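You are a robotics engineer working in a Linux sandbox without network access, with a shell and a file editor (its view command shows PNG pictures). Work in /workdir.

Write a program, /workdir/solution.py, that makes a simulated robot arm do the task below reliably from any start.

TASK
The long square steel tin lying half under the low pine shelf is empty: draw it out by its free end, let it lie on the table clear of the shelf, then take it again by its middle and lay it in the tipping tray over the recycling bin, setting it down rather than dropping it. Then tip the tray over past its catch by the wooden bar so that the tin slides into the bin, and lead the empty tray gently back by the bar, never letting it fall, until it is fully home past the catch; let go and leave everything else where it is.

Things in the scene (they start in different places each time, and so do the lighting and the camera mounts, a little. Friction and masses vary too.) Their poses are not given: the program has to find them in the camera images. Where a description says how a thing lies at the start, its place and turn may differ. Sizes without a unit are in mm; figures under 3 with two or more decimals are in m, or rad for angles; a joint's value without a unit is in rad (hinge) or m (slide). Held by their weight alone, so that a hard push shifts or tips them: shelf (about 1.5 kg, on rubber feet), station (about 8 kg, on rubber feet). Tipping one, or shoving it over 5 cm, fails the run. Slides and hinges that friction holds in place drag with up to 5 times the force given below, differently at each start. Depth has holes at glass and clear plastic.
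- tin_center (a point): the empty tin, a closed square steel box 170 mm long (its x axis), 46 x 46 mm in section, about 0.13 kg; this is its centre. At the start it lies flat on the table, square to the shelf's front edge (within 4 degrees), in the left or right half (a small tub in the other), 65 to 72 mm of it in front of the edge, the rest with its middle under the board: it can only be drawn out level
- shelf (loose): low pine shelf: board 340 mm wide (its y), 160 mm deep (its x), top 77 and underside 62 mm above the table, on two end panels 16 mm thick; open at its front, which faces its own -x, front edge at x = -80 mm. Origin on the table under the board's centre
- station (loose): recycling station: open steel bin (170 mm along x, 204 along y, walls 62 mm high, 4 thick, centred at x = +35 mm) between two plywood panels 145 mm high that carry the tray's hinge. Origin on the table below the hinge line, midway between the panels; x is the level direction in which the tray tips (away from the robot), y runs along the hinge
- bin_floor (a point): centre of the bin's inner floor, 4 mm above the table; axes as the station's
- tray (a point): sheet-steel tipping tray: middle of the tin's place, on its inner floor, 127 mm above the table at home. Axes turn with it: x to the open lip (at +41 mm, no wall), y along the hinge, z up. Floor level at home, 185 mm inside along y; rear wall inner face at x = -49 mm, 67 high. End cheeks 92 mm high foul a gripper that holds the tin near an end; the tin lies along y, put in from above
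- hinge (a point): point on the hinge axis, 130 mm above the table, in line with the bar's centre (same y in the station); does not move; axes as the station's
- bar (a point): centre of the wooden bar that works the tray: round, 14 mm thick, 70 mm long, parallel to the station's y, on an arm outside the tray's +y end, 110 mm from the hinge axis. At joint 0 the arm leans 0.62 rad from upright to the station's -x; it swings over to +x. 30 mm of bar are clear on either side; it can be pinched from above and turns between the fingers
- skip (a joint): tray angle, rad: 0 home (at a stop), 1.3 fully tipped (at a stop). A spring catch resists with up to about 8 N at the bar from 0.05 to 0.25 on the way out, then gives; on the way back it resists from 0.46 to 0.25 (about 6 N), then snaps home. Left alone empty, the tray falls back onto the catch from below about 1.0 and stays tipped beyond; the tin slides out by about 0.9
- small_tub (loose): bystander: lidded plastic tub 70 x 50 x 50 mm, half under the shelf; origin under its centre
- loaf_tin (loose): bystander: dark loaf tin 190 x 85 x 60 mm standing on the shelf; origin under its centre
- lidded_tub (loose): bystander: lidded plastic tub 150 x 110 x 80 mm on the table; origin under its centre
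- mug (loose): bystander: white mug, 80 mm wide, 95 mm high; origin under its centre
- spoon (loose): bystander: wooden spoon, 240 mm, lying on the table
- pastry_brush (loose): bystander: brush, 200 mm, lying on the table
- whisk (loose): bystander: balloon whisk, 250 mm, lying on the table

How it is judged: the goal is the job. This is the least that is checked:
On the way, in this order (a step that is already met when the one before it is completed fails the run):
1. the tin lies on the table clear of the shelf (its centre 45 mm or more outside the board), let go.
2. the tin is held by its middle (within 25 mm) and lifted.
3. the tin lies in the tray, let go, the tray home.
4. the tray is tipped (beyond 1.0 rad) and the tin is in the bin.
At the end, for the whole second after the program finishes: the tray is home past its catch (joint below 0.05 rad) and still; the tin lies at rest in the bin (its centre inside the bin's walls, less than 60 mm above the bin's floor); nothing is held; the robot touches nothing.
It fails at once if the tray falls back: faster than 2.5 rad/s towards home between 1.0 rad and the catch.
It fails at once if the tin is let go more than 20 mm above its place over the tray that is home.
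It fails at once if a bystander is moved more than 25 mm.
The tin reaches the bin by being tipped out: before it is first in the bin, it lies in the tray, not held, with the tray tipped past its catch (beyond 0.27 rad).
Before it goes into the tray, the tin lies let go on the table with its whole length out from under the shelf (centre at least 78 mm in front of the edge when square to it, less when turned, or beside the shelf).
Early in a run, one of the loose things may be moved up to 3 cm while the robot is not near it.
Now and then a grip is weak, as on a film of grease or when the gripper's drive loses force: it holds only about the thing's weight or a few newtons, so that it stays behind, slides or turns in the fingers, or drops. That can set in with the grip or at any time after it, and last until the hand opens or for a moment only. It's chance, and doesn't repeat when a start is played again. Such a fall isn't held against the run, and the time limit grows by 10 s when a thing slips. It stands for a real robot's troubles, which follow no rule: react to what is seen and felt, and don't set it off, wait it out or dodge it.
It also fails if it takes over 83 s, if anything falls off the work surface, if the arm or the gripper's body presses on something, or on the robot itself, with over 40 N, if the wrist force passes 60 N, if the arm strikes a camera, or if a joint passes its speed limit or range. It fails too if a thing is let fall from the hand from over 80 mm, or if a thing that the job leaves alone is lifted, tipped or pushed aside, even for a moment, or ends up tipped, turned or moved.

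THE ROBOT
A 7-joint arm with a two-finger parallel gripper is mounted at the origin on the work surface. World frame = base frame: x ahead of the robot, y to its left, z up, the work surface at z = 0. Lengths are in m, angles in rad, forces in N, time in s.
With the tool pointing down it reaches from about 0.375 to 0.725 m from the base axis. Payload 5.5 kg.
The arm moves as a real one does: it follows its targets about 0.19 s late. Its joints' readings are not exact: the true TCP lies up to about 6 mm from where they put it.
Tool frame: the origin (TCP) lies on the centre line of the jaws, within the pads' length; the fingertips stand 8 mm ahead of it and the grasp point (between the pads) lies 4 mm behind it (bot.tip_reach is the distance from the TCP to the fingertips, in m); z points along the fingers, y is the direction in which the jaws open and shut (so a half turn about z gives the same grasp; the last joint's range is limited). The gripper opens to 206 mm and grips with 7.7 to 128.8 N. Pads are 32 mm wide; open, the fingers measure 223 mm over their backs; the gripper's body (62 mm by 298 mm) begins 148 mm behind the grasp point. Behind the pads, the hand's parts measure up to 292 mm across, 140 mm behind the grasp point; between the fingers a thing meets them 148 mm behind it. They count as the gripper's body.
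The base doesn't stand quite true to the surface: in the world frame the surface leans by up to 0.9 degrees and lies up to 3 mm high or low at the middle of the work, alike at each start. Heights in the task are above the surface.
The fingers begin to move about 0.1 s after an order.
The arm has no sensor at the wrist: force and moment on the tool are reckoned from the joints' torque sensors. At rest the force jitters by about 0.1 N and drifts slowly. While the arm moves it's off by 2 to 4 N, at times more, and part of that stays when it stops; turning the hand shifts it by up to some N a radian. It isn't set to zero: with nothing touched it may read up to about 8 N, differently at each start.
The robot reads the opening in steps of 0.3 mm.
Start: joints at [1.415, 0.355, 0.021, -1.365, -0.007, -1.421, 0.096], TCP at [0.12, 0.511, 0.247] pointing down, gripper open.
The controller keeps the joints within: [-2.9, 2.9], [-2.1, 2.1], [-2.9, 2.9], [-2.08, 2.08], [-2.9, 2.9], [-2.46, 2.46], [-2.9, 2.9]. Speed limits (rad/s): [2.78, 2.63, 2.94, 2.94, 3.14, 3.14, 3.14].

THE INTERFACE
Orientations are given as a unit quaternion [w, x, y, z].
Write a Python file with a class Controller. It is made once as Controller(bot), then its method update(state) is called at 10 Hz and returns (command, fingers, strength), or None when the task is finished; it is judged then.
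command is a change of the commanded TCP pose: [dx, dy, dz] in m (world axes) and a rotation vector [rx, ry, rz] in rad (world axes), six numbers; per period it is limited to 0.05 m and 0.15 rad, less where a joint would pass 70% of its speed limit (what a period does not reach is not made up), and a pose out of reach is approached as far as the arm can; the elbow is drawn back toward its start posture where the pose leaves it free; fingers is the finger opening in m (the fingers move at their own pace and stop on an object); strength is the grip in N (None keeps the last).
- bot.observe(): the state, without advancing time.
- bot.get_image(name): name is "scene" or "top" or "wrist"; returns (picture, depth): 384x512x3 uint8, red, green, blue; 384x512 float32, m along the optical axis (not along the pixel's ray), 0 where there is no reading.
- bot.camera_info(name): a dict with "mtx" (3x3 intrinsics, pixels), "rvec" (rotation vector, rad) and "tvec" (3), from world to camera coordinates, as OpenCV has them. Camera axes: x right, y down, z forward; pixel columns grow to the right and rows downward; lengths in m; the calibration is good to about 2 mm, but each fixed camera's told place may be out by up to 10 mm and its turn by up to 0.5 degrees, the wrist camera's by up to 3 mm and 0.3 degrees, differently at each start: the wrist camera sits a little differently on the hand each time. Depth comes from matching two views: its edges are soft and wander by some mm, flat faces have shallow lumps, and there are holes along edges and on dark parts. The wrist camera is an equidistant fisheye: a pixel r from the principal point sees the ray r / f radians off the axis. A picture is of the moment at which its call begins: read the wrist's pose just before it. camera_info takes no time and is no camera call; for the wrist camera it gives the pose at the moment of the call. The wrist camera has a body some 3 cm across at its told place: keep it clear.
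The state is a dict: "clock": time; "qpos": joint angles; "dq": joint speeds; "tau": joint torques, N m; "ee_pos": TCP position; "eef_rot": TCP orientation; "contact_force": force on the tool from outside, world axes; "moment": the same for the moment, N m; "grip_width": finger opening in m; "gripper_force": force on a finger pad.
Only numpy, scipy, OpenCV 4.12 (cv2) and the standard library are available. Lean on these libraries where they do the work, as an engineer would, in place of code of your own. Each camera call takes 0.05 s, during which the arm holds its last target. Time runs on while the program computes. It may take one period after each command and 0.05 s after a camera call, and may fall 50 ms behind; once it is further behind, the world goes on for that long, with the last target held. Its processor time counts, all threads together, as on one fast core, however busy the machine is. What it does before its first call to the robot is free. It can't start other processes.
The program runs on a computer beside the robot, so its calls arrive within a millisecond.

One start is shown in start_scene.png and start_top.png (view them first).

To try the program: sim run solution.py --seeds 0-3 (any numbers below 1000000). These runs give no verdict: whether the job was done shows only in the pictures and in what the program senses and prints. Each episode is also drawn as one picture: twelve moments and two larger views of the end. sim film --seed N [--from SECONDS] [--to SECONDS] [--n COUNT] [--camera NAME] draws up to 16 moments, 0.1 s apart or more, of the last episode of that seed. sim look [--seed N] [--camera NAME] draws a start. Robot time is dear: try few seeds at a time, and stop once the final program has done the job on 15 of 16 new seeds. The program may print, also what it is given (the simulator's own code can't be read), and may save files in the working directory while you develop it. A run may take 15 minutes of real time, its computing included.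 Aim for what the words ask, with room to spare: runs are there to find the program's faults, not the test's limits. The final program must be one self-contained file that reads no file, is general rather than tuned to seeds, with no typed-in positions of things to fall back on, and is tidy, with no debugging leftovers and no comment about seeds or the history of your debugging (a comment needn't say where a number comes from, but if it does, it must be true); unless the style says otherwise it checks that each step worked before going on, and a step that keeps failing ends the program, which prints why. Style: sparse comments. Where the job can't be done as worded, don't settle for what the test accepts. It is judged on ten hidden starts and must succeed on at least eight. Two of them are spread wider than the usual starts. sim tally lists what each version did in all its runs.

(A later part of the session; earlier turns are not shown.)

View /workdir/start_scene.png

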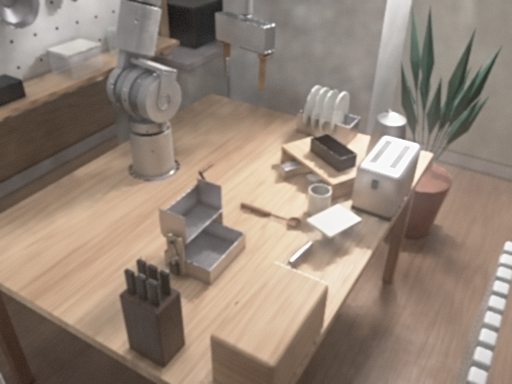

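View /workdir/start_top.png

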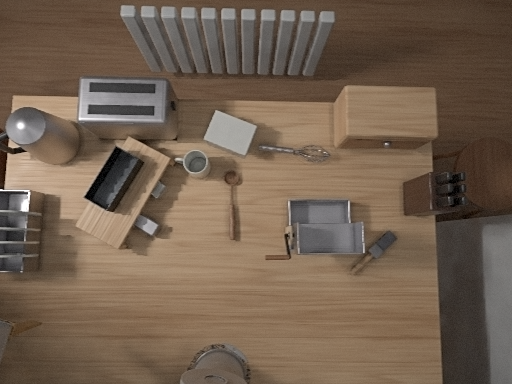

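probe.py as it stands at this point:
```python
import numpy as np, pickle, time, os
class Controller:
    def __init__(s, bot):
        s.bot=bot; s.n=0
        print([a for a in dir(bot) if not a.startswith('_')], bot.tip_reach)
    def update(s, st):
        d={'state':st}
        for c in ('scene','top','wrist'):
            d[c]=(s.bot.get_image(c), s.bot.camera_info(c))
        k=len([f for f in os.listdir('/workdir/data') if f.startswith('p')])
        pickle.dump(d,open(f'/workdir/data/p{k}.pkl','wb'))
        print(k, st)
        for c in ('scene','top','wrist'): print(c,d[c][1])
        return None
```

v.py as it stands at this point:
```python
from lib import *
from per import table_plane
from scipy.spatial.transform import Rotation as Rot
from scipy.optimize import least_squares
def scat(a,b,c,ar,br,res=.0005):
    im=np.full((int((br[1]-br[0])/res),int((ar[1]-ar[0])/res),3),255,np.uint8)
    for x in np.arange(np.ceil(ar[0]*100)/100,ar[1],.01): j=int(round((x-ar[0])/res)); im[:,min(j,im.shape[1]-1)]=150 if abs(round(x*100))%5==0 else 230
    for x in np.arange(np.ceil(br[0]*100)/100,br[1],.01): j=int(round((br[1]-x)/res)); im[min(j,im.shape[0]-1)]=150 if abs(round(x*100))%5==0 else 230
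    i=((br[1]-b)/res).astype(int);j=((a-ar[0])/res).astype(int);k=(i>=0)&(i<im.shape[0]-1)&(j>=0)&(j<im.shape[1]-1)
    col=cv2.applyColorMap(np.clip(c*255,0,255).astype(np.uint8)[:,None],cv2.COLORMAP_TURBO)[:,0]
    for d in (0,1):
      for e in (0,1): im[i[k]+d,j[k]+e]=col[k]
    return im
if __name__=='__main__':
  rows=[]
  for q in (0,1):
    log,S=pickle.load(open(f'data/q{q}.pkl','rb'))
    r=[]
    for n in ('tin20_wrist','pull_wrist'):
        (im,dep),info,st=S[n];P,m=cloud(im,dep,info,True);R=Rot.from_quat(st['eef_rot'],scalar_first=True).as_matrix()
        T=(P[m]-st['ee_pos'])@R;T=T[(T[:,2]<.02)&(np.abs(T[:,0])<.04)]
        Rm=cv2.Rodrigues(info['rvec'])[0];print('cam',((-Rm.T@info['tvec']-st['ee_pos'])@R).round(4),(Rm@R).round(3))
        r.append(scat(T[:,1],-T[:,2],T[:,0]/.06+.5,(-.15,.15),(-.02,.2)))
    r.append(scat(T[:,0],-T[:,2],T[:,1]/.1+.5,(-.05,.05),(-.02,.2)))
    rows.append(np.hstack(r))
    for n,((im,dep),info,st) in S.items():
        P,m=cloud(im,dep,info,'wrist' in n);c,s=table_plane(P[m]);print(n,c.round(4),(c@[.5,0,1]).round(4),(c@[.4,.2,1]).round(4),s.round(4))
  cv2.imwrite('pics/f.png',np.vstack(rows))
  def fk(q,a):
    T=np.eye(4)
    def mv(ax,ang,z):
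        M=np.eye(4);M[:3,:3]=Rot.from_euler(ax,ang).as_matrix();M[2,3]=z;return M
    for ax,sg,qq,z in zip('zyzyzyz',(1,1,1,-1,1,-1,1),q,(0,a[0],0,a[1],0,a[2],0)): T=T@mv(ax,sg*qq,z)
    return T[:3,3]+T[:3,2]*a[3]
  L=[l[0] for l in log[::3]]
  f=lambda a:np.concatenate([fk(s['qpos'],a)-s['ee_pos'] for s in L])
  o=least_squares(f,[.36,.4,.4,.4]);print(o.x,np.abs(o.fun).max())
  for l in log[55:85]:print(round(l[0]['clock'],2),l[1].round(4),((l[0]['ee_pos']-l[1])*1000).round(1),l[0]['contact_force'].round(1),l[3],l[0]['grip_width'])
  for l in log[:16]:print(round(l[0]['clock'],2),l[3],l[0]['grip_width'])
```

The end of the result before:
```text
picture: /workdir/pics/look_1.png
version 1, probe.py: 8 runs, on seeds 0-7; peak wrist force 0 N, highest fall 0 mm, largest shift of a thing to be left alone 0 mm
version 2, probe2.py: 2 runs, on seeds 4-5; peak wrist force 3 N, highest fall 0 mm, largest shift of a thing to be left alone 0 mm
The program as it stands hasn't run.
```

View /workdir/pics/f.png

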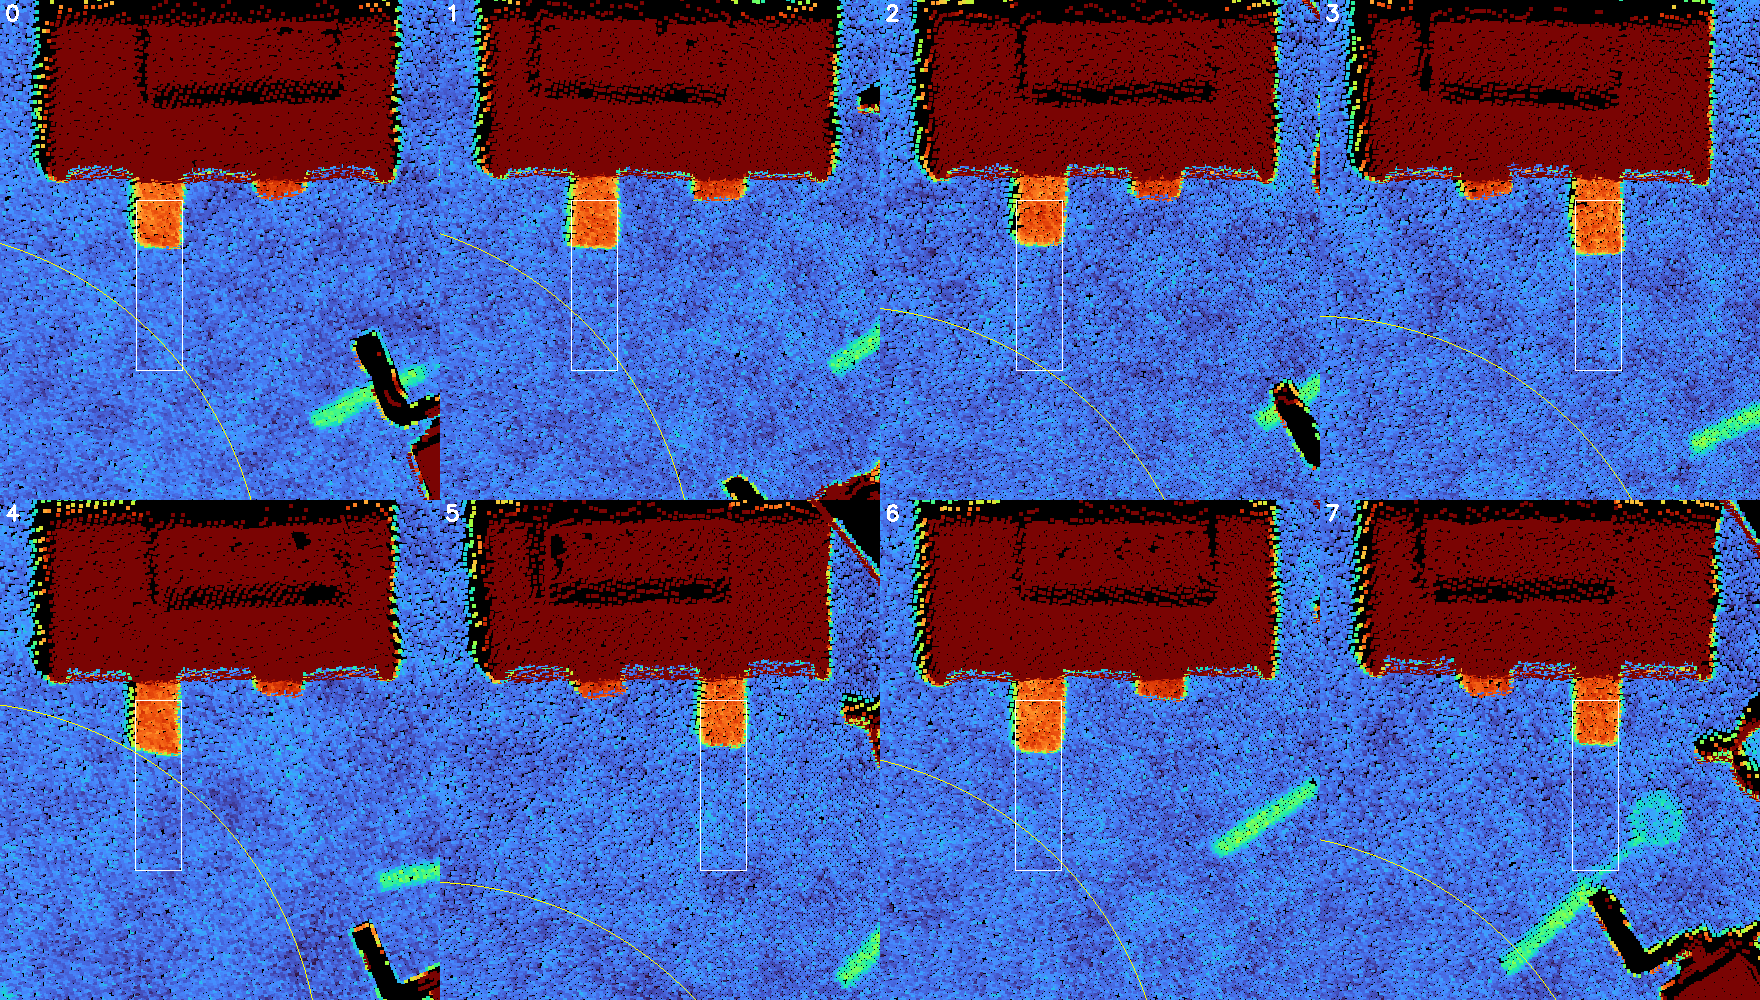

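```bash
cd /workdir; cat > solution.py <<'E'
"""Draw the tin from under the shelf, lay it in the tray, tip it into the bin, lead the tray home."""
from itertools import product

import cv2
import numpy as np
from numpy.linalg import inv, norm
from scipy.spatial.transform import Rotation

PERIOD = 0.1
TIN_LENGTH, TIN_SIDE = 0.170, 0.046
TIN_HALF = np.array([TIN_LENGTH, TIN_SIDE, TIN_SIDE]) / 2
BOARD_Z = 0.077

# Station frame
TRAY_X, TRAY_Z, CHEEK_Y, CHEEK_Z = -0.005, 0.127, 0.0925, 0.219
HINGE_Z, LEVER, LEAN, BAR_Y, BAR_RADIUS = 0.130, 0.110, 0.62, 0.155, 0.007
CATCH, TIPPED = 0.46, 1.17
STATION_WALLS = (  # normal axis, centre, half size
    (1, (-0.009, CHEEK_Y, 0.170), (0.035, 0, 0.032)),
    (1, (-0.009, -CHEEK_Y, 0.170), (0.035, 0, 0.032)),
    (0, (-0.0555, 0, 0.162), (0, 0.075, 0.022)),
    (0, (0.116, 0, 0.034), (0, 0.080, 0.018)),
)
STATION_EDGES = (
    ((-0.064, 0.190, 0.227), (-0.064, 0.118, 0.227)),
    ((-0.064, 0.118, 0.227), (0.0, 0.118, 0.145)),
    ((-0.057, 0.095, CHEEK_Z), (0.036, 0.095, CHEEK_Z)),
    ((-0.057, -0.095, CHEEK_Z), (0.036, -0.095, CHEEK_Z)),
    ((-0.057, -0.095, 0.194), (-0.057, 0.095, 0.194)),
)

SAFE_Z = 0.27
SHOULDER_Z, WRIST_BACK, WRIST_RANGE = 0.30, 0.424, (0.412, 0.82)
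TIN_GRIP, BAR_GRIP = 25.0, 20.0
LOOK_OPENING, PLAY = 0.11, 0.022


class Failure(Exception):
    pass


def pose(x=0.0, y=0.0, z=0.0, yaw=0.0, pitch=0.0, roll=0.0):
    frame = np.eye(4)
    frame[:3, :3] = Rotation.from_euler("ZYX", [yaw, pitch, roll]).as_matrix()
    frame[:3, 3] = x, y, z
    return frame


def moved(frame, shift):
    frame = frame.copy()
    frame[:3, 3] += shift
    return frame


def raised(frame, height):
    return moved(frame, (0, 0, height))


def local(frame, points):
    return (points - frame[:3, 3]) @ frame[:3, :3]


def world(frame, points):
    return points @ frame[:3, :3].T + frame[:3, 3]


def distance(a, b):
    return norm(a[:3, 3] - b[:3, 3])


def turn_between(a, b):
    return Rotation.from_matrix(b[:3, :3] @ a[:3, :3].T).as_rotvec()


def yaw_of(frame):
    return np.arctan2(frame[1, 0], frame[0, 0])


def azimuth(frame):
    return np.arctan2(frame[1, 3], frame[0, 3])


def twist(tool):
    """Heading of the hand relative to the arm, which the last joint has to provide."""
    return (yaw_of(tool) - azimuth(tool) + np.pi) % (2 * np.pi) - np.pi


def tool_pose(state):
    tool = pose(*state["ee_pos"])
    tool[:3, :3] = Rotation.from_quat(np.roll(state["eef_rot"], -1)).as_matrix()
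    return tool


def plane_frame(points):
    """Frame on the plane through the points: z up, x along their longest extent."""
    centre = points.mean(0)
    axes = np.linalg.eigh(np.cov((points - centre).T))[1]
    x, z = axes[:, 2], axes[:, 0] * np.sign(axes[2, 0])
    frame = pose(*centre)
    frame[:3, :3] = np.c_[x, np.cross(z, x), z]
    return frame


def bar_point(angle):
    return np.array([LEVER * np.sin(angle - LEAN), BAR_Y, HINGE_Z + LEVER * np.cos(angle - LEAN)])


# ---------------------------------------------------------------- perception

class View:
    """One depth picture as world points, with the table's plane and without the hand."""

    def __init__(self, bot, camera, side_error=0.0):
        state, info = bot.observe(), bot.camera_info(camera)
        depth = cv2.medianBlur(bot.get_image(camera)[1], 3)
        k = np.asarray(info["mtx"])
        v, u = np.indices(depth.shape)
        x, y = (u - k[0, 2]) / k[0, 0], (v - k[1, 2]) / k[1, 1]
        if camera == "wrist":
            r = np.hypot(x, y) + 1e-9
            x, y = x * np.tan(r) / r, y * np.tan(r) / r
        rotation = cv2.Rodrigues(np.asarray(info["rvec"], float))[0]
        self.points = (np.dstack([x * depth, y * depth, depth]) - np.ravel(info["tvec"])) @ rotation
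        self.tool, self.opening = tool_pose(state), state["grip_width"]
        self.valid = depth > 0
        self.noise = 0.0035 if camera == "wrist" else 0.006
        if camera == "wrist":
            self.points -= side_error * self.tool[:3, 1]
            x, y, z = np.moveaxis(local(self.tool, self.points), -1, 0)
            fingers = (abs(x) < 0.022) & (abs(abs(y) - self.opening / 2 - 0.007) < 0.009) & (z < 0.012)
            hand = self.valid & (fingers | ((z < -0.11) & (abs(x) < 0.06)))
            self.valid &= cv2.dilate(hand.astype(np.uint8), np.ones((7, 7))) == 0
        self.smooth = self.valid & (cv2.morphologyEx(depth, cv2.MORPH_GRADIENT, np.ones((3, 3))) < 0.018)
        self.table = self.fit_table()
        self.height = (self.points - self.table[:3, 3]) @ self.table[:3, 2]

    def fit_table(self):
        p = self.points[::3, ::3][self.smooth[::3, ::3]]
        p = p[(abs(p[:, 2]) < 0.04) & (norm(p[:, :2], axis=1) < 0.85)]
        if len(p) < 300:
            raise Failure("the table is not in view")
        rows = np.c_[p[:, :2], np.ones(len(p))]
        fit = np.array([0, 0, np.median(p[:, 2])])
        for tolerance in (0.02, 0.008, 0.004, 0.003):
            near = abs(rows @ fit - p[:, 2]) < tolerance
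            fit = np.linalg.lstsq(rows[near], p[near, 2], rcond=None)[0]
        return pose(z=fit[2], pitch=-fit[0], roll=fit[1])

    def level(self, height, tolerance):
        return self.points[self.valid & (abs(self.height - height) < tolerance)]

    def side_error(self):
        """How far off the jaws' centre line the wrist camera sees the middle of the two pads."""
        x, y, z = local(self.tool, self.points.reshape(-1, 3)).T
        pads = (abs(x) < 0.01) & (abs(z + 0.035) < 0.025) & (abs(abs(y) - self.opening / 2) < 0.007)
        left, right = y[pads & (y < 0)], y[pads & (y > 0)]
        return (np.median(left) + np.median(right)) / 2 if min(len(left), len(right)) > 30 else 0.0


def find_plate(view, height, half, yaws, centre=(0.5, 0.0), span=0.7):
    """Frame on the table under the level rectangle of the given half size, by template matching."""
    cell, border = 0.004, 0.02
    edges = [np.arange(c - span, c + span, cell) for c in centre]
    p = local(view.table, view.level(height, view.noise + 0.002))
    grid = (np.histogram2d(p[:, 0], p[:, 1], edges)[0] > 0).astype(np.float32)
    n = int((norm(half) + border) / cell)
    a, b = np.mgrid[-n:n + 1, -n:n + 1] * cell
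    best, frame = 0.4 * 4 * half[0] * half[1] / cell ** 2, None
    for yaw in yaws:
        u, v = a * np.cos(yaw) + b * np.sin(yaw), b * np.cos(yaw) - a * np.sin(yaw)
        outside = np.maximum(abs(u) - half[0], abs(v) - half[1])
        kernel = (2.0 * (outside < 0) - (outside < border)).astype(np.float32)
        _, score, _, (j, i) = cv2.minMaxLoc(cv2.filter2D(grid, -1, kernel, borderType=cv2.BORDER_CONSTANT))
        if score > best:
            best, frame = score, view.table @ pose(edges[0][i] + cell / 2, edges[1][j] + cell / 2, yaw=yaw)
    return frame


def facing_out(frame):
    return frame if frame[:2, 0] @ frame[:2, 3] > 0 else frame @ pose(yaw=np.pi)


def find_shelved_tin(view):
    """Rough pose of the tin at the shelf's front, its x axis pointing under the board."""
    shelf = find_plate(view, BOARD_Z, (0.08, 0.17), np.arange(0, np.pi, 0.07))
    if shelf is None:
        return None
    points = view.level(TIN_SIDE, 0.008)
    for side in (facing_out(shelf), facing_out(shelf) @ pose(yaw=np.pi)):
        x, y, _ = local(side, points).T
        out = (abs(x + 0.128) < 0.015) & (abs(y) < 0.135)
        if out.sum() > 30:
            return side @ pose(-0.063, np.median(y[out]), TIN_SIDE / 2)
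    return None


def find_station(view, guess=None):
    """Station frame from the tray's floor; near a guess it is refined on the walls."""
    if guess is None:
        floor = find_plate(view, TRAY_Z, (0.045, CHEEK_Y), np.arange(0, np.pi, 0.07))
        return None if floor is None else facing_out(floor) @ pose(0.004 - TRAY_X)
    floor = find_plate(view, TRAY_Z, (0.045, CHEEK_Y), yaw_of(guess) + np.arange(-0.3, 0.31, 0.04), guess[:2, 3], 0.17)
    if floor is None:
        return None
    station = floor @ pose(0.004 - TRAY_X)
    points = view.points[view.valid & (view.height > 0.012) & (view.height < 0.21)]
    points = points[norm(points[:, :2] - station[:2, 3], axis=1) < 0.16]
    for tolerance in (0.02, 0.012, 0.006, 0.004, 0.003):
        p = local(station, points)
        rows, errors, seen = [], [], [0, 0]
        for axis, centre, half in STATION_WALLS:
            q = p[np.all(abs(p - centre) < np.add(half, tolerance * np.eye(3)[axis]), axis=1)]
            arm = q[:, 0] if axis else -q[:, 1]
            rows.append(np.c_[np.tile(np.eye(2)[axis], (len(q), 1)), arm])
            errors.append(q[:, axis] - centre[axis])
            seen[axis] += len(q)
        if min(seen) < 100:
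            return None
        x, y, yaw = np.linalg.lstsq(np.vstack(rows), np.concatenate(errors), rcond=None)[0]
        station = station @ pose(x, y, yaw=yaw)
    floor = local(station, view.level(TRAY_Z, 0.006))
    return station @ pose(z=np.median(floor[np.all(abs(floor[:, :2]) < (0.04, 0.08), axis=1), 2]) - TRAY_Z)


def find_bar(view, station):
    """Tray angle, and the bar's centre in the station frame."""
    p = local(station, view.points[view.smooth & (view.height > 0.19)])
    p = p[(abs(p[:, 1] - BAR_Y) < 0.022) & (abs(np.hypot(p[:, 0], p[:, 2] - HINGE_Z) - LEVER) < 0.02)]
    if len(p) < 40:
        return None, None
    section = p[:, ::2]
    centre = np.median(section, axis=0) - (0, 0.8 * BAR_RADIUS)
    for _ in range(5):
        spokes = section - centre
        radii = norm(spokes, axis=1)
        near = abs(radii - BAR_RADIUS) < 0.003
        centre += np.linalg.lstsq(spokes[near] / radii[near, None], radii[near] - BAR_RADIUS, rcond=None)[0]
    return LEAN + np.arctan2(centre[0], centre[1] - HINGE_Z), np.array([centre[0], BAR_Y, centre[1]])


def fit_face(points, toward):
    """Frame on the middle of a flat strip, x along it and not against `toward`; its length and width."""
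    frame = plane_frame(points)
    if frame[:3, 0] @ toward < 0:
        frame = frame @ pose(yaw=np.pi)
    for _ in range(3):
        x, y, _ = local(frame, points).T
        slices = [part for part in np.array_split(np.argsort(x), 14)[1:-1]]
        sides = np.array([np.percentile(y[part], (2, 98)) for part in slices])
        along, middle, widths = np.array([x[part].mean() for part in slices]), sides.mean(1), np.ptp(sides, axis=1)
        full = widths > np.percentile(widths, 75) - 0.003
        slope, offset = np.polyfit(along[full], middle[full], 1)
        frame = frame @ pose(y=offset, yaw=np.arctan(slope))
    low, high = np.percentile(local(frame, points)[:, 0], (0.3, 99.7))
    return frame @ pose((low + high) / 2), high - low, np.median(widths[full]) / 0.96


def find_tin(view, guess, radius, shortest=0.05):
    """Pose of the tin nearest the guess and whether all of it shows; if not, its -x end is taken to show."""
    blurred = cv2.blur(view.points.astype(np.float32), (3, 3))
    normals = np.cross(cv2.Sobel(blurred, -1, 1, 0, ksize=5), cv2.Sobel(blurred, -1, 0, 1, ksize=5))
    near = norm(view.points[..., :2] - guess[:2, 3], axis=-1) < radius + 0.11
    near &= view.valid & (view.height > 0.034) & (view.height < 0.36)
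    upward = near & view.smooth & (abs(normals[..., 2]) > 0.72 * norm(normals, axis=-1))
    square = np.ones((3, 3), np.uint8)
    count, labels, stats, _ = cv2.connectedComponentsWithStats(
        cv2.morphologyEx(upward.astype(np.uint8), cv2.MORPH_OPEN, square), connectivity=4)
    found = []
    for label in np.flatnonzero(stats[1:count, cv2.CC_STAT_AREA] > 80) + 1:
        seed = labels == label
        points = view.points[seed]
        across, along = sorted(cv2.minAreaRect(points[:, :2].astype(np.float32))[1])
        if not (0.02 < across < 0.065 and along > 0.04):
            continue
        plane = plane_frame(points)
        plane = plane_frame(points[abs(local(plane, points)[:, 2]) < view.noise])
        flat = near & (abs((view.points - plane[:3, 3]) @ plane[:3, 2]) < view.noise)
        flat &= cv2.dilate(seed.astype(np.uint8), square, iterations=5) > 0
        points = view.points[cv2.morphologyEx(flat.astype(np.uint8), cv2.MORPH_OPEN, square) > 0]
        if len(points) < 80:
            continue
        face, length, width = fit_face(points, guess[:3, 0])
        if abs(width - TIN_SIDE) > 0.008 or not shortest < length < TIN_LENGTH + 0.012:
            continue
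        if face[:3, 2] @ view.table[:3, 2] > np.cos(0.03) and abs(np.median(view.height[seed]) - TIN_SIDE) < 0.005:
            face = view.table @ pose(*local(view.table, face[:3, 3]), yaw=yaw_of(face))
        whole = length > TIN_LENGTH - 0.008
        tin = face @ pose(0 if whole else (TIN_LENGTH - length) / 2, 0, -TIN_SIDE / 2)
        if norm(tin[:2, 3] - guess[:2, 3]) < radius:
            found.append((tin, whole))
    return min(found, key=lambda item: (not item[1], distance(item[0], guess)), default=(None, False))


def find_obstacles(view, tin, station):
    points = view.points[view.smooth & (view.height > 0.0045) & (view.height < 0.3)]
    points = points[norm(points[:, :2] - tin[:2, 3], axis=1) < 0.4]
    points = points[np.any(abs(local(tin, points)) > TIN_HALF + 0.006, axis=1)]
    cells = np.floor(points / 0.005).astype(int) @ (1, 1000, 1000000)
    _, first, count = np.unique(cells, return_index=True, return_counts=True)
    edges = np.vstack([np.linspace(a, b, 25) for a, b in STATION_EDGES])
    return np.vstack([points[first[count > 2]], world(station, edges)])


def in_tray(tin, station):
    offset = local(station, tin[:3, 3]) - (TRAY_X, 0, TRAY_Z + TIN_SIDE / 2)
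    return np.all(abs(offset) < (0.035, 0.015, 0.006)) and abs(tin[:3, 0] @ station[:3, 1]) > 0.95


def area_seen(view, station, centre, half):
    p = local(station, view.points[view.smooth & (abs(view.height - centre[2]) < half[2] + 0.005)])
    p = p[np.all(abs(p - centre) < half, axis=1)]
    return len(np.unique(np.floor(p[:, :2] / 0.004), axis=0)) * 0.004 ** 2


# ------------------------------------------------------------------ planning

def reachable(tool):
    wrist = tool[:3, 3] - WRIST_BACK * tool[:3, 2] - (0, 0, SHOULDER_Z)
    body = world(tool, np.array([[0, -0.15, -0.2], [0, 0.15, -0.2]]))
    return (WRIST_RANGE[0] < norm(wrist) < WRIST_RANGE[1] and -2.6 < twist(tool) < 2.3
            and norm(body[:, :2], axis=1).min() > 0.18)


def box_gap(points, centre, half):
    return norm(np.maximum(abs(points - centre) - half, 0), axis=1).min(initial=1.0)


def hand_gap(tool, opening, obstacles):
    """Clearance of fingers, body and wrist, swept in along the fingers."""
    p = local(tool, obstacles)
    parts = ((0.0, 0.016, opening / 2 + 0.012, 0.008), (0.0, 0.031, 0.149, -0.137), (0.013, 0.083, 0.07, -0.228))
    return min(box_gap(p, (x, 0, front - 1), (half_x, half_y, 1)) for x, half_x, half_y, front in parts)


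def tin_gap(tin, obstacles):
    return box_gap(local(tin, obstacles)[:, :2], 0, TIN_HALF[:2])


def overhead(tin, obstacles):
    return local(tin, obstacles)[:, 2] > TIN_SIDE / 2 + 0.014


def grasp_on(along=0.0, yaw=0.0, tilt=0.0, rise=0.0):
    """Tool pose in the tin's frame, the fingertips 9 mm above its underside."""
    z = 0.009 + rise + 0.008 * np.cos(tilt) + 0.016 * abs(np.sin(tilt)) - TIN_SIDE / 2
    return pose(along, 0, z, yaw, tilt, np.pi)


MIDDLE_GRASPS = [(abs(tilt) + 5 * abs(along) + 10 * rise + 0.01 * yaw, grasp_on(along, yaw, tilt, rise))
                 for tilt, along, rise, yaw in product(
                     (0, 0.06, -0.06, 0.12, -0.12), (0, 0.012, -0.012), (0, 0.013), (0, np.pi))]
MIDDLE_GRASPS.sort(key=lambda item: item[0])


def plan_pick(tin, obstacles, room=0.005):
    """Cost and grasp for lifting the tin by its middle, or None."""
    for cost, grasp in MIDDLE_GRASPS:
        if reachable(tin @ grasp) and hand_gap(tin @ grasp, TIN_SIDE + PLAY, obstacles) > room:
            return cost, grasp
    return None


def plan_drag(tin, shelved, obstacles):
    """Grasp, width held and way (shifts in the tin's frame) to a place where the tin can be picked up."""
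    end = TIN_LENGTH / 2 - 0.019
    if shelved:
        grasps = [(tilt, grasp_on(-end, 0, tilt), TIN_SIDE) for tilt in np.arange(0, 0.36, 0.05)]
        shifts = product(np.arange(-0.15, -0.005, 0.006), np.arange(-0.06, 0.061, 0.015))
    else:
        holds = [(along, yaw, TIN_SIDE) for along in (-end, 0, end) for yaw in (0, np.pi)]
        holds += [(0, yaw, TIN_LENGTH) for yaw in (-np.pi / 2, np.pi / 2)]
        grasps = [(abs(tilt), grasp_on(along, yaw, tilt), width)
                  for tilt in np.arange(-0.6, 0.61, 0.1) for along, yaw, width in holds]
        shifts = product(np.arange(-0.16, 0.161, 0.02), repeat=2)
    grasps = [(tilt, grasp, width, hand_gap(tin @ grasp, width + PLAY, obstacles))
              for tilt, grasp, width in grasps if reachable(tin @ grasp)]
    grasps.sort(key=lambda item: item[0])

    p = local(tin, obstacles)[:, :2]
    high = overhead(tin, obstacles)
    above, beside = p[high], p[~high]
    start_gap = box_gap(beside, 0, TIN_HALF[:2])
    goals = []
    for x, y in shifts:
        head_room = box_gap(above, (x, y), TIN_HALF[:2])
        if head_room < 0.013:
            continue
        way = np.array([(0.75 * x, 0, 0), (x, y, 0)])
        stops = np.vstack([np.linspace(0, way[0], 3)[1:], np.linspace(*way, 4)[1:]])
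        side_room = min(box_gap(beside, stop[:2], TIN_HALF[:2]) for stop in stops)
        if side_room < min(0.005, start_gap):
            continue
        goal = moved(tin, tin[:3, :3] @ way[1])
        cost = next((c for c, grasp in MIDDLE_GRASPS if reachable(goal @ grasp)), None)
        if cost is not None:
            score = min(head_room, 0.022) + min(side_room, 0.022) - 0.04 * (abs(x) + abs(y)) - 0.06 * cost
            goals.append((score, goal, way, stops))
    goals.sort(key=lambda item: -item[0])

    for room in (0.009, 0.003):
        for _, goal, way, stops in goals:
            if plan_pick(goal, obstacles, room + 0.005) is None:
                continue
            for _, grasp, width, gap in grasps:
                tools = [moved(tin @ grasp, tin[:3, :3] @ stop) for stop in stops] if gap > room else []
                if tools and all(map(reachable, tools)) and all(
                        hand_gap(tool, width + PLAY, obstacles) > room for tool in tools[::-1]):
                    return grasp, width, way
    return None


# -------------------------------------------------------------------- motion

class Arm:
    """Motion primitives: generators that yield once per control period."""

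    def __init__(self, state):
        self.state = state
        self.sent = self.target = tool_pose(state)
        self.fingers, self.strength = state["grip_width"], TIN_GRIP

    @property
    def tool(self):
        return tool_pose(self.state)

    @property
    def width(self):
        return self.state["grip_width"]

    def command(self):
        step = np.r_[self.target[:3, 3] - self.sent[:3, 3], turn_between(self.sent, self.target)]
        self.sent = self.target
        return step, self.fingers, self.strength

    def wait(self, seconds):
        for _ in range(round(seconds / PERIOD)):
            yield

    def follow(self, path, seconds, stop=None):
        """Track path(0..1) with a smooth start and end; False if `stop` cut it short."""
        steps = max(2, int(np.ceil(seconds / PERIOD)))
        for s in np.arange(1, steps + 1) / steps:
            self.target = path(s * s * (3 - 2 * s))
            yield
            if stop and stop():
                self.target = self.tool
                return False
        return True

    def move(self, goal, speed=0.35, stop=None, swing=False):
        """Go straight to the goal, or with `swing` round the base, never winding up the last joint."""
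        start = self.target
        sweep = azimuth(goal) - azimuth(start)
        turn = sweep + twist(goal) - twist(start)
        lean = turn_between(start, pose(yaw=-turn) @ goal)
        sweep *= swing
        shift = (pose(yaw=-sweep) @ goal)[:3, 3] - start[:3, 3]

        def path(s):
            frame = pose(yaw=s * sweep) @ moved(start, s * shift)
            frame[:3, :3] = Rotation.from_rotvec([0, 0, s * turn]).as_matrix() @ \
                Rotation.from_rotvec(s * lean).as_matrix() @ start[:3, :3]
            return frame

        length = np.hypot(norm(shift), sweep * norm(goal[:2, 3]))
        angle = np.hypot(turn, norm(lean))
        seconds = max(1.5 * length / speed, 1.5 * angle / 1.35, np.sqrt(6 * length / 1.2), np.sqrt(6 * angle / 4))
        return (yield from self.follow(path, seconds, stop))

    def settle(self):
        """Come to rest in free space and make up for any motion that the controller left out."""
        yield from self.wait(0.3)
        for _ in range(5):
            if abs(self.state["dq"]).max() < 0.02:
                break
            yield
        goal = self.target
        if distance(goal, self.tool) > 0.005 or norm(turn_between(goal, self.tool)) > 0.02:
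            self.sent = self.target = self.tool
            yield from self.move(goal, 0.15)
            yield from self.wait(0.4)

    def bump(self, limit):
        """A test for the force having changed by more than `limit` from what it is now."""
        zero = self.state["contact_force"].copy()
        return lambda: norm(self.state["contact_force"] - zero) > limit

    def holds(self, width):
        return abs(self.width - width) < 0.005

    def grip(self, width, strength):
        self.fingers, self.strength = 0.0, strength
        yield from self.wait(0.3)
        for _ in range(10):
            before = self.width
            yield
            if abs(self.width - before) < 0.0005:
                break
        return self.holds(width) and self.state["gripper_force"] > strength / 2

    def open(self, opening):
        self.fingers = opening
        for _ in range(12):
            yield
            if abs(self.width - opening) < 0.002:
                break

    def touch_down(self, goal):
        """Creep down from just above the goal until the load is felt to rest."""
        zero = self.state["contact_force"][2]
        while self.target[2, 3] > goal[2, 3] - 0.004 and self.state["contact_force"][2] < zero + 2.5:
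            self.target = raised(self.target, -0.0012)
            yield
        self.target = raised(self.target, max(0.0, self.tool[2, 3] - self.target[2, 3] - 0.001))
        yield

    def withdraw(self):
        """Back out along the fingers to the travelling height."""
        height = SAFE_Z - self.target[2, 3]
        if height > 0.005:
            yield from self.move(self.target @ pose(z=height / self.target[2, 2]))


# ---------------------------------------------------------------------- task

class Controller:
    def __init__(self, bot):
        self.bot = bot
        self.arm = self.station = None
        self.side_error = 0.0
        self.job = self.run()

    def update(self, state):
        self.arm = self.arm or Arm(state)
        self.arm.state = state
        try:
            next(self.job)
        except StopIteration:
            return None
        except Failure as failure:
            print(f"Stopped: {failure}.")
            return None
        return self.arm.command()

    def say(self, message):
        print(f"{self.arm.state['clock']:5.1f} s  {message}")

    def look(self):
        return View(self.bot, "wrist", self.side_error)

    def run(self):
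        self.side_error = self.look().side_error()
        self.lookout = moved(self.arm.tool, (0, 0, SAFE_Z - self.arm.tool[2, 3]))
        for _ in range(3):
            view = View(self.bot, "top")
            tin, self.station = find_shelved_tin(view), find_station(view)
            if tin is not None and self.station is not None:
                break
            yield from self.arm.wait(0.5)
        else:
            raise Failure("the tin or the station is not to be seen")
        yield from self.load_tray(tin)
        yield from self.empty_tray()

    def load_tray(self, guess):
        shelved = True
        for _ in range(8):
            view, tin, whole = yield from self.locate_tin(guess, shelved)
            if in_tray(tin, self.station):
                return
            obstacles = find_obstacles(view, tin, self.station)
            on_table = local(view.table, tin[:3, 3])[2] < TIN_SIDE
            covered = on_table and tin_gap(tin, obstacles[overhead(tin, obstacles)]) < 0.007
            shelved = shelved and (covered or not whole)
            pick = None if shelved or covered else plan_pick(tin, obstacles)
            if pick:
                guess = yield from self.carry(tin, pick[1], view.table)
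                if guess is None:
                    return
                continue
            drag = plan_drag(tin, shelved, obstacles) if on_table else None
            if drag is None:
                raise Failure("there is no room to take the tin where it lies")
            guess = yield from self.drag(tin, *drag)
        raise Failure("the tin could not be brought into the tray in eight grasps")

    def hover_over(self, tin):
        """Put the wrist camera over the tin, and look."""
        tool = pose(*tin[:2, 3], SAFE_Z, yaw_of(tin), roll=np.pi)
        if not -2.4 < twist(tool) < 2.0:
            tool = tool @ pose(yaw=np.pi)
        tool = tool @ pose(-0.08)
        radius = norm(tool[:2, 3])
        tool[:2, 3] *= np.clip(radius, 0.35, 0.66) / radius
        yield from self.arm.withdraw()
        self.arm.fingers = LOOK_OPENING
        yield from self.arm.move(tool, 0.45, swing=True)
        yield from self.arm.settle()
        return self.look()

    def locate_tin(self, guess, shelved):
        for attempt in range(3):
            first = shelved and self.arm.tool[2, 3] > 0.2 and distance(self.arm.tool, guess) > 0.3
            view = yield from self.hover_over(guess @ pose(-0.09 * first))
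            tin, whole = find_tin(view, guess, 0.17 if shelved else 0.35)
            if tin is not None and (shelved or attempt == 2 or whole and norm(tin[:2, 3] - guess[:2, 3]) < 0.06):
                return view, tin, whole
            if tin is None:
                yield from self.arm.move(self.lookout, 0.45, swing=True)
                yield from self.arm.wait(0.3)
                view = View(self.bot, "top")
                tin = find_shelved_tin(view) if shelved else find_tin(view, guess, 0.6, 0.12)[0]
            if tin is not None:
                guess = tin
        raise Failure("the tin is not to be found")

    def take(self, tin, grasp, width):
        """Close in on the tin, check its place from close by, and grip it. Returns its pose, or None."""
        arm = self.arm
        arm.fingers = width + PLAY
        goal = tin @ grasp
        above = goal @ pose(z=max(SAFE_Z - goal[2, 3], 0.085) / goal[2, 2])
        yield from arm.move(above)
        yield from arm.move(goal @ pose(z=-0.085), stop=arm.bump(15))
        yield from arm.settle()
        if width == TIN_SIDE:
            ahead = pose(yaw=np.pi) if grasp[0, 0] < 0 else np.eye(4)
            shelved = grasp[0, 3] * grasp[0, 0] < -0.03
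            seen, whole = find_tin(self.look(), tin @ ahead, 0.15)
            if seen is None:
                self.say("the tin is no longer where it was seen")
                return None
            x, y, _ = local(tin, seen[:3, 3])
            shift = np.array([x if whole or shelved else 0, y, 0])
            if norm(shift) > 0.008:
                self.say("the tin has moved")
                return None
            tin = moved(tin, tin[:3, :3] @ shift)
        if not (yield from arm.move(tin @ grasp, 0.12, arm.bump(10))):
            self.say("the fingers met something on the way down")
            return None
        yield from arm.wait(0.2)
        if (yield from arm.grip(width, TIN_GRIP)):
            return tin
        self.say("no firm grip on the tin")
        yield from arm.open(width + PLAY)
        return None

    def drag(self, tin, grasp, width, way):
        """Draw the tin along just off the table and let go. Returns where it should now lie."""
        arm = self.arm
        taken = yield from self.take(tin, grasp, width)
        if taken is None:
            return tin
        self.say("drawing the tin clear")
        bump, lift = arm.bump(15), np.array([0, 0, 0.004])
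        for shift in (lift, *(way + lift)):
            goal = moved(taken @ grasp, taken[:3, :3] @ shift)
            if not (yield from arm.move(goal, 0.12, lambda: bump() or not arm.holds(width))):
                self.say("the tin caught or slipped")
                break
        yield from arm.wait(0.3)
        if arm.holds(width):
            yield from arm.touch_down(raised(arm.target, -lift[2] + 0.002))
        yield from arm.open(width + PLAY)
        return arm.target @ inv(grasp)

    def tin_in_hand(self, view, held):
        """The tin's pose in the tool frame; between the pads it can only slide and pitch."""
        if not self.arm.holds(TIN_SIDE):
            return None
        back = pose(yaw=np.pi)
        tin, _ = find_tin(view, view.tool @ held @ back, 0.05)
        if tin is None:
            return None
        seen = inv(view.tool) @ tin @ back
        return pose(seen[0, 3], 0, seen[2, 3], pitch=np.arctan2(-seen[2, 0], seen[0, 0]), roll=np.pi)

    def carry(self, tin, grasp, table):
        """Take the tin by its middle to the tray. Returns None when done, else where to look for it."""
        arm = self.arm
        taken = yield from self.take(tin, grasp, TIN_SIDE)
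        if taken is None:
            return tin
        if grasp[0, 0] < 0:
            taken, grasp = taken @ pose(yaw=np.pi), pose(yaw=np.pi) @ grasp
        start, held = taken @ grasp, inv(grasp)

        def lost():
            return not arm.holds(TIN_SIDE)

        def slipped(seen, shift, angle):
            return seen is None or distance(seen, held) > shift or norm(turn_between(seen, held)) > angle

        self.say("lifting the tin by its middle")
        yield from arm.move(raised(start, 0.03), stop=lost)
        yield from arm.wait(0.2)
        seen = self.tin_in_hand(self.look(), held)
        if slipped(seen, 0.007, 0.06):
            self.say("the tin slips: putting it back")
            return (yield from self.put_back(taken, held if seen is None else seen))

        # Coming from behind the station keeps the tin away from the open bin.
        held = seen
        height = CHEEK_Z + 0.03 + TIN_SIDE / 2
        high = raised(start, max(0.03, height - local(table, taken[:3, 3])[2]))
        hover = self.station @ pose(-0.125, 0.04, height, -np.pi / 2) @ inv(held)
        hover[2, 3] = high[2, 3]
        if (yield from arm.move(high, stop=lost)) and (yield from arm.move(hover, 0.4, lost, swing=True)):
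            for _ in range(3):
                yield from arm.settle()
                view = self.look()
                seen = self.tin_in_hand(view, held)
                if lost() or slipped(seen, 0.03, 0.25):
                    break
                held, station = seen, find_station(view, self.station)
                if station is not None:
                    self.station = station
                    if (yield from self.lay_in_tray(held)):
                        return None
                if lost() or not (yield from arm.move(hover, stop=lost)):
                    break
        if not lost():
            self.say("the tin cannot go into the tray as it is held: putting it back")
            if (yield from arm.move(raised(high, 0.02), 0.4, lost, swing=True)):
                return (yield from self.put_back(taken, held if seen is None else seen))
        self.say("the tin has slipped out")
        fallen = arm.tool @ held
        yield from arm.wait(0.4)
        return fallen

    def put_back(self, place, held):
        arm = self.arm
        if arm.holds(TIN_SIDE):
            lowest = world(arm.target @ held, np.array(list(product((-1, 1), repeat=3))) * TIN_HALF)[:, 2].min()
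            goal = raised(arm.target, place[2, 3] - TIN_SIDE / 2 - lowest)
            bump = arm.bump(8)
            if (yield from arm.move(raised(goal, 0.004), 0.2, lambda: bump() or not arm.holds(TIN_SIDE))):
                yield from arm.wait(0.2)
                yield from arm.touch_down(goal)
        yield from arm.open(TIN_SIDE + PLAY)
        return place

    def lay_in_tray(self, held):
        arm = self.arm
        goal = self.station @ pose(TRAY_X, 0, TRAY_Z + TIN_SIDE / 2, -np.pi / 2) @ inv(held)
        above = goal.copy()
        above[:3, 3] += self.station[:3, 2] * (CHEEK_Z - TRAY_Z + 0.018)

        def lost():
            return not arm.holds(TIN_SIDE)

        if not (yield from arm.move(above, 0.25, lost)):
            return False
        yield from arm.settle()
        bump = arm.bump(7)
        if (yield from arm.move(raised(goal, 0.005), 0.12, lambda: lost() or bump())):
            yield from arm.wait(0.2)
            yield from arm.touch_down(goal)
        if not lost():
            view = self.look()
            seen = self.tin_in_hand(view, held)
            if in_tray(view.tool @ (held if seen is None else seen), self.station):
                yield from arm.open(TIN_SIDE + 0.014)
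                yield from arm.move(above)
                self.say("the tin is laid in the tray")
                return True
        yield from arm.move(raised(above, 0.015), 0.2)
        return False

    def over_station(self, point):
        return self.station @ pose(*point, yaw=-np.pi / 2, roll=np.pi)

    def empty_tray(self):
        arm = self.arm
        tipped, angle = False, 0.0
        for _ in range(6):
            yield from arm.withdraw()
            arm.fingers = 0.08
            yield from arm.move(self.over_station((0.03 if tipped else bar_point(0)[0], BAR_Y - 0.02, SAFE_Z)))
            yield from arm.settle()
            view = self.look()
            angle, bar = find_bar(view, self.station)
            if bar is None:
                continue
            loaded = area_seen(view, self.station, (TRAY_X, 0, TRAY_Z + TIN_SIDE), (0.045, 0.08, 0.006)) > 0.002
            if angle < 0.1 and not loaded:
                if not tipped:
                    raise Failure("the tin is not in the tray")
                if area_seen(view, self.station, (0.035, 0, 0.05), (0.075, 0.088, 0.008)) < 0.0005:
                    raise Failure("the tray is home and empty, but the tin is not to be seen in the bin")
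                self.say("the tin is in the bin and the tray is home")
                return
            tipped |= yield from self.work_bar(angle, bar, loaded or not tipped)
        raise Failure("the tray could not be emptied and brought home in five tries")

    def work_bar(self, angle, bar, tip):
        """Pinch the bar, tip the tray if asked, lead it home and let go. True if it was tipped."""
        arm = self.arm
        angle = 0.0 if angle < 0.1 else angle
        offset = bar - bar_point(angle) - (0, 0, 0.016)

        def at(angle):
            return self.over_station(bar_point(angle) + offset)

        def turn(start, end, speed):
            bump = arm.bump(30)
            return arm.follow(lambda s: at(start + s * (end - start)), max(0.6, 1.5 * abs(end - start) / speed),
                              lambda: bump() or abs(arm.width - 2 * BAR_RADIUS) > 0.012)

        def present():
            return LEAN + np.arcsin(np.clip((local(self.station, arm.tool[:3, 3]) - offset)[0] / LEVER, -1, 1))

        arm.fingers = 0.045
        yield from arm.move(raised(at(angle), SAFE_Z - 0.01 - at(angle)[2, 3]))
        if not (yield from arm.move(at(angle), 0.12, arm.bump(10))):
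            self.say("the fingers met something on the way to the bar")
            return False
        yield from arm.settle()
        tipped = False
        if not (yield from arm.grip(2 * BAR_RADIUS, BAR_GRIP)):
            self.say("no firm grip on the bar")
        else:
            if tip:
                self.say("tipping the tray")
                tipped = yield from turn(angle, TIPPED, 0.7)
                yield from arm.wait(0.8 if tipped else 0.2)
                angle = TIPPED if tipped else present()
            self.say("leading the tray home")
            if not (yield from turn(angle, 0.0, 0.55)) and present() > CATCH:
                yield from arm.follow(lambda s, start=present(): at(start + s * (CATCH - 0.05 - start)), 2.0)
            yield from arm.wait(0.3)
        yield from arm.open(max(0.045, arm.width + 0.015))
        return tipped
E
cat > dev.py <<'E'

# ---- development logging
import pickle as _pk, os as _os, time as _t
class _Bot:
    def __init__(s,b): s.b=b; s.shots=[]
    def observe(s): s.st=s.b.observe(); return s.st
    def camera_info(s,n): s.i=s.b.camera_info(n); return s.i
    def get_image(s,n):
        r=s.b.get_image(n); s.shots.append((n,s.st,s.i,r)); return r
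_C=Controller
class Controller(_C):
    def __init__(s,bot):
        super().__init__(_Bot(bot)); s.log=[]; s.name=f'/workdir/data/r{int(_t.time()*100)%10**7}_{_os.getpid()}.pkl'
    def update(s,st):
        r=None
        try:
            r=super().update(st)
            s.log.append((st,s.arm.target.copy(),s.arm.fingers))
            return r
        finally:
            if r is None: _pk.dump((s.log,s.bot.shots,s.station),open(s.name,'wb')); print(s.name)
E
cat > off.py <<'E'
import pickle,time,numpy as np
from solution import *
np.set_printoptions(precision=4,suppress=True,linewidth=170)
class B:
    def __init__(s,st,i,r): s.a=(st,i,r)
    def observe(s): return s.a[0]
    def camera_info(s,n): return s.a[1]
    def get_image(s,n): return s.a[2]
def V(shot,e=0): return View(B(*shot[1:]),shot[0],e)
def d(T): return None if T is None else np.r_[T[:3,3],Rotation.from_matrix(T[:3,:3]).as_euler('ZYX')]
if __name__=='__main__':
  for k in range(8):
    D=pickle.load(open(f'data/p{k}.pkl','rb'));t=time.process_time()
    w=View(B(D['state'],D['wrist'][1],D['wrist'][0]),'wrist');t1=time.process_time()
    v=View(B(D['state'],D['top'][1],D['top'][0]),'top');tin=find_shelved_tin(v);st=find_station(v);t2=time.process_time()
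    t3,wh=find_tin(v,tin,.1);t4=time.process_time()
    print(k,round(w.side_error(),4),d(tin),d(t3),d(st),np.round([t1-t,t2-t1,t4-t2],2))
    ob=find_obstacles(v,t3,st);p=plan_drag(t3,True,ob);print('   ',len(ob),p and (d(p[0]),p[2][1]),round(time.process_time()-t4,2))
  for q in (0,1):
    log,S=pickle.load(open(f'data/q{q}.pkl','rb'))
    VV=lambda n:View(B(S[n][2],S[n][1],S[n][0]),n.split('_')[1])
    v=VV('start_top');tin=find_shelved_tin(v);st=find_station(v);print(d(tin),d(st))
    for n in ('tin20','tin11','pull','up'):
        w=VV(n+'_wrist');t3,wh=find_tin(w,tin,.1);print(n,d(t3),wh,w.side_error())
    ob=find_obstacles(w,t3,st);t4=time.process_time();p=plan_drag(t3,True,ob);print('   ',len(ob),p and (d(p[0]),p[2][1]),round(time.process_time()-t4,2))
    for n in ('tray30','tray26','bar'):
        w=VV(n+'_wrist');s=find_station(w,st) if n=='tray30' else s;print(n,d(s),find_bar(w,s))
E
OMP_NUM_THREADS=1 OPENBLAS_NUM_THREADS=1 python3 off.py
```

```text
0 0.0009 [0.4299 0.2869 0.0236 1.12   0.0039 0.0024] [ 0.4304  0.2888  0.0219  1.1198  0.0073 -0.0436] [ 0.591  -0.178   0.0011  0.      0.0038 -0.0024] [0.04 0.77 0.04]
    896 (array([-0.066 ,  0.    , -0.0037,  0.    ,  0.15  ,  3.1416]), array([-0.126,  0.   ,  0.   ])) 0.03
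1 0.001 [ 0.4608  0.2193  0.0283  0.98    0.0011 -0.0033] [ 0.4601  0.2223  0.0271  1.0109  0.0012 -0.0032] [ 0.5108 -0.3001  0.0068  0.21   -0.0015 -0.0031] [0.03 0.68 0.03]
    859 (array([-0.066 ,  0.    , -0.0044,  0.    ,  0.1   ,  3.1416]), array([-0.12,  0.  ,  0.  ])) 0.03
2 0.0005 [0.4771 0.2884 0.014  0.91   0.0058 0.0014] [0.4839 0.2932 0.0134 0.8705 0.0059 0.0012] [ 0.5468 -0.2518 -0.0073 -0.2016  0.0039 -0.0046] [0.02 0.71 0.04]
    1028 (array([-0.066 ,  0.    , -0.006 ,  0.    ,  0.    ,  3.1416]), array([-0.126,  0.   ,  0.   ])) 0.03
3 0.0003 [ 0.5497  0.2445  0.0213  0.91    0.0099 -0.0032] [ 0.546   0.2454  0.0209  0.9661 -0.0102  0.0245] [ 0.559  -0.3414  0.0039  0.07    0.0042 -0.0095] [0.02 0.7  0.03]
    1263 (array([-0.066 ,  0.    , -0.006 ,  0.    ,  0.    ,  3.1416]), array([-0.114,  0.   ,  0.   ])) 0.03
4 -0.0015 [ 0.3554  0.2928  0.0189  1.19   -0.0015  0.0053] [ 0.3548  0.2927  0.0199  1.1963 -0.0318  0.0137] [ 0.515  -0.2294 -0.0065  0.07    0.0041  0.0036] [0.02 0.7  0.04]
    743 (array([-0.066 ,  0.    , -0.003 ,  0.    ,  0.2   ,  3.1416]), array([-0.12, -0.06,  0.  ])) 0.05
5 0.0014 [ 0.6085  0.2663  0.0227  0.91    0.0089 -0.0058] None [ 0.591  -0.326   0.006   0.      0.0009 -0.0106] [0.02 0.79 0.05]
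Traceback (most recent call last):
  File "/workdir/off.py", line 18, in <module>
    ob=find_obstacles(v,t3,st);p=plan_drag(t3,True,ob);print('   ',len(ob),p and (d(p[0]),p[2][1]),round(time.process_time()-t4,2))
  File "/workdir/solution.py", line 296, in find_obstacles
    points = points[norm(points[:, :2] - tin[:2, 3], axis=1) < 0.4]
                                         ~~~^^^^^^^
TypeError: 'NoneType' object is not subscriptable
```

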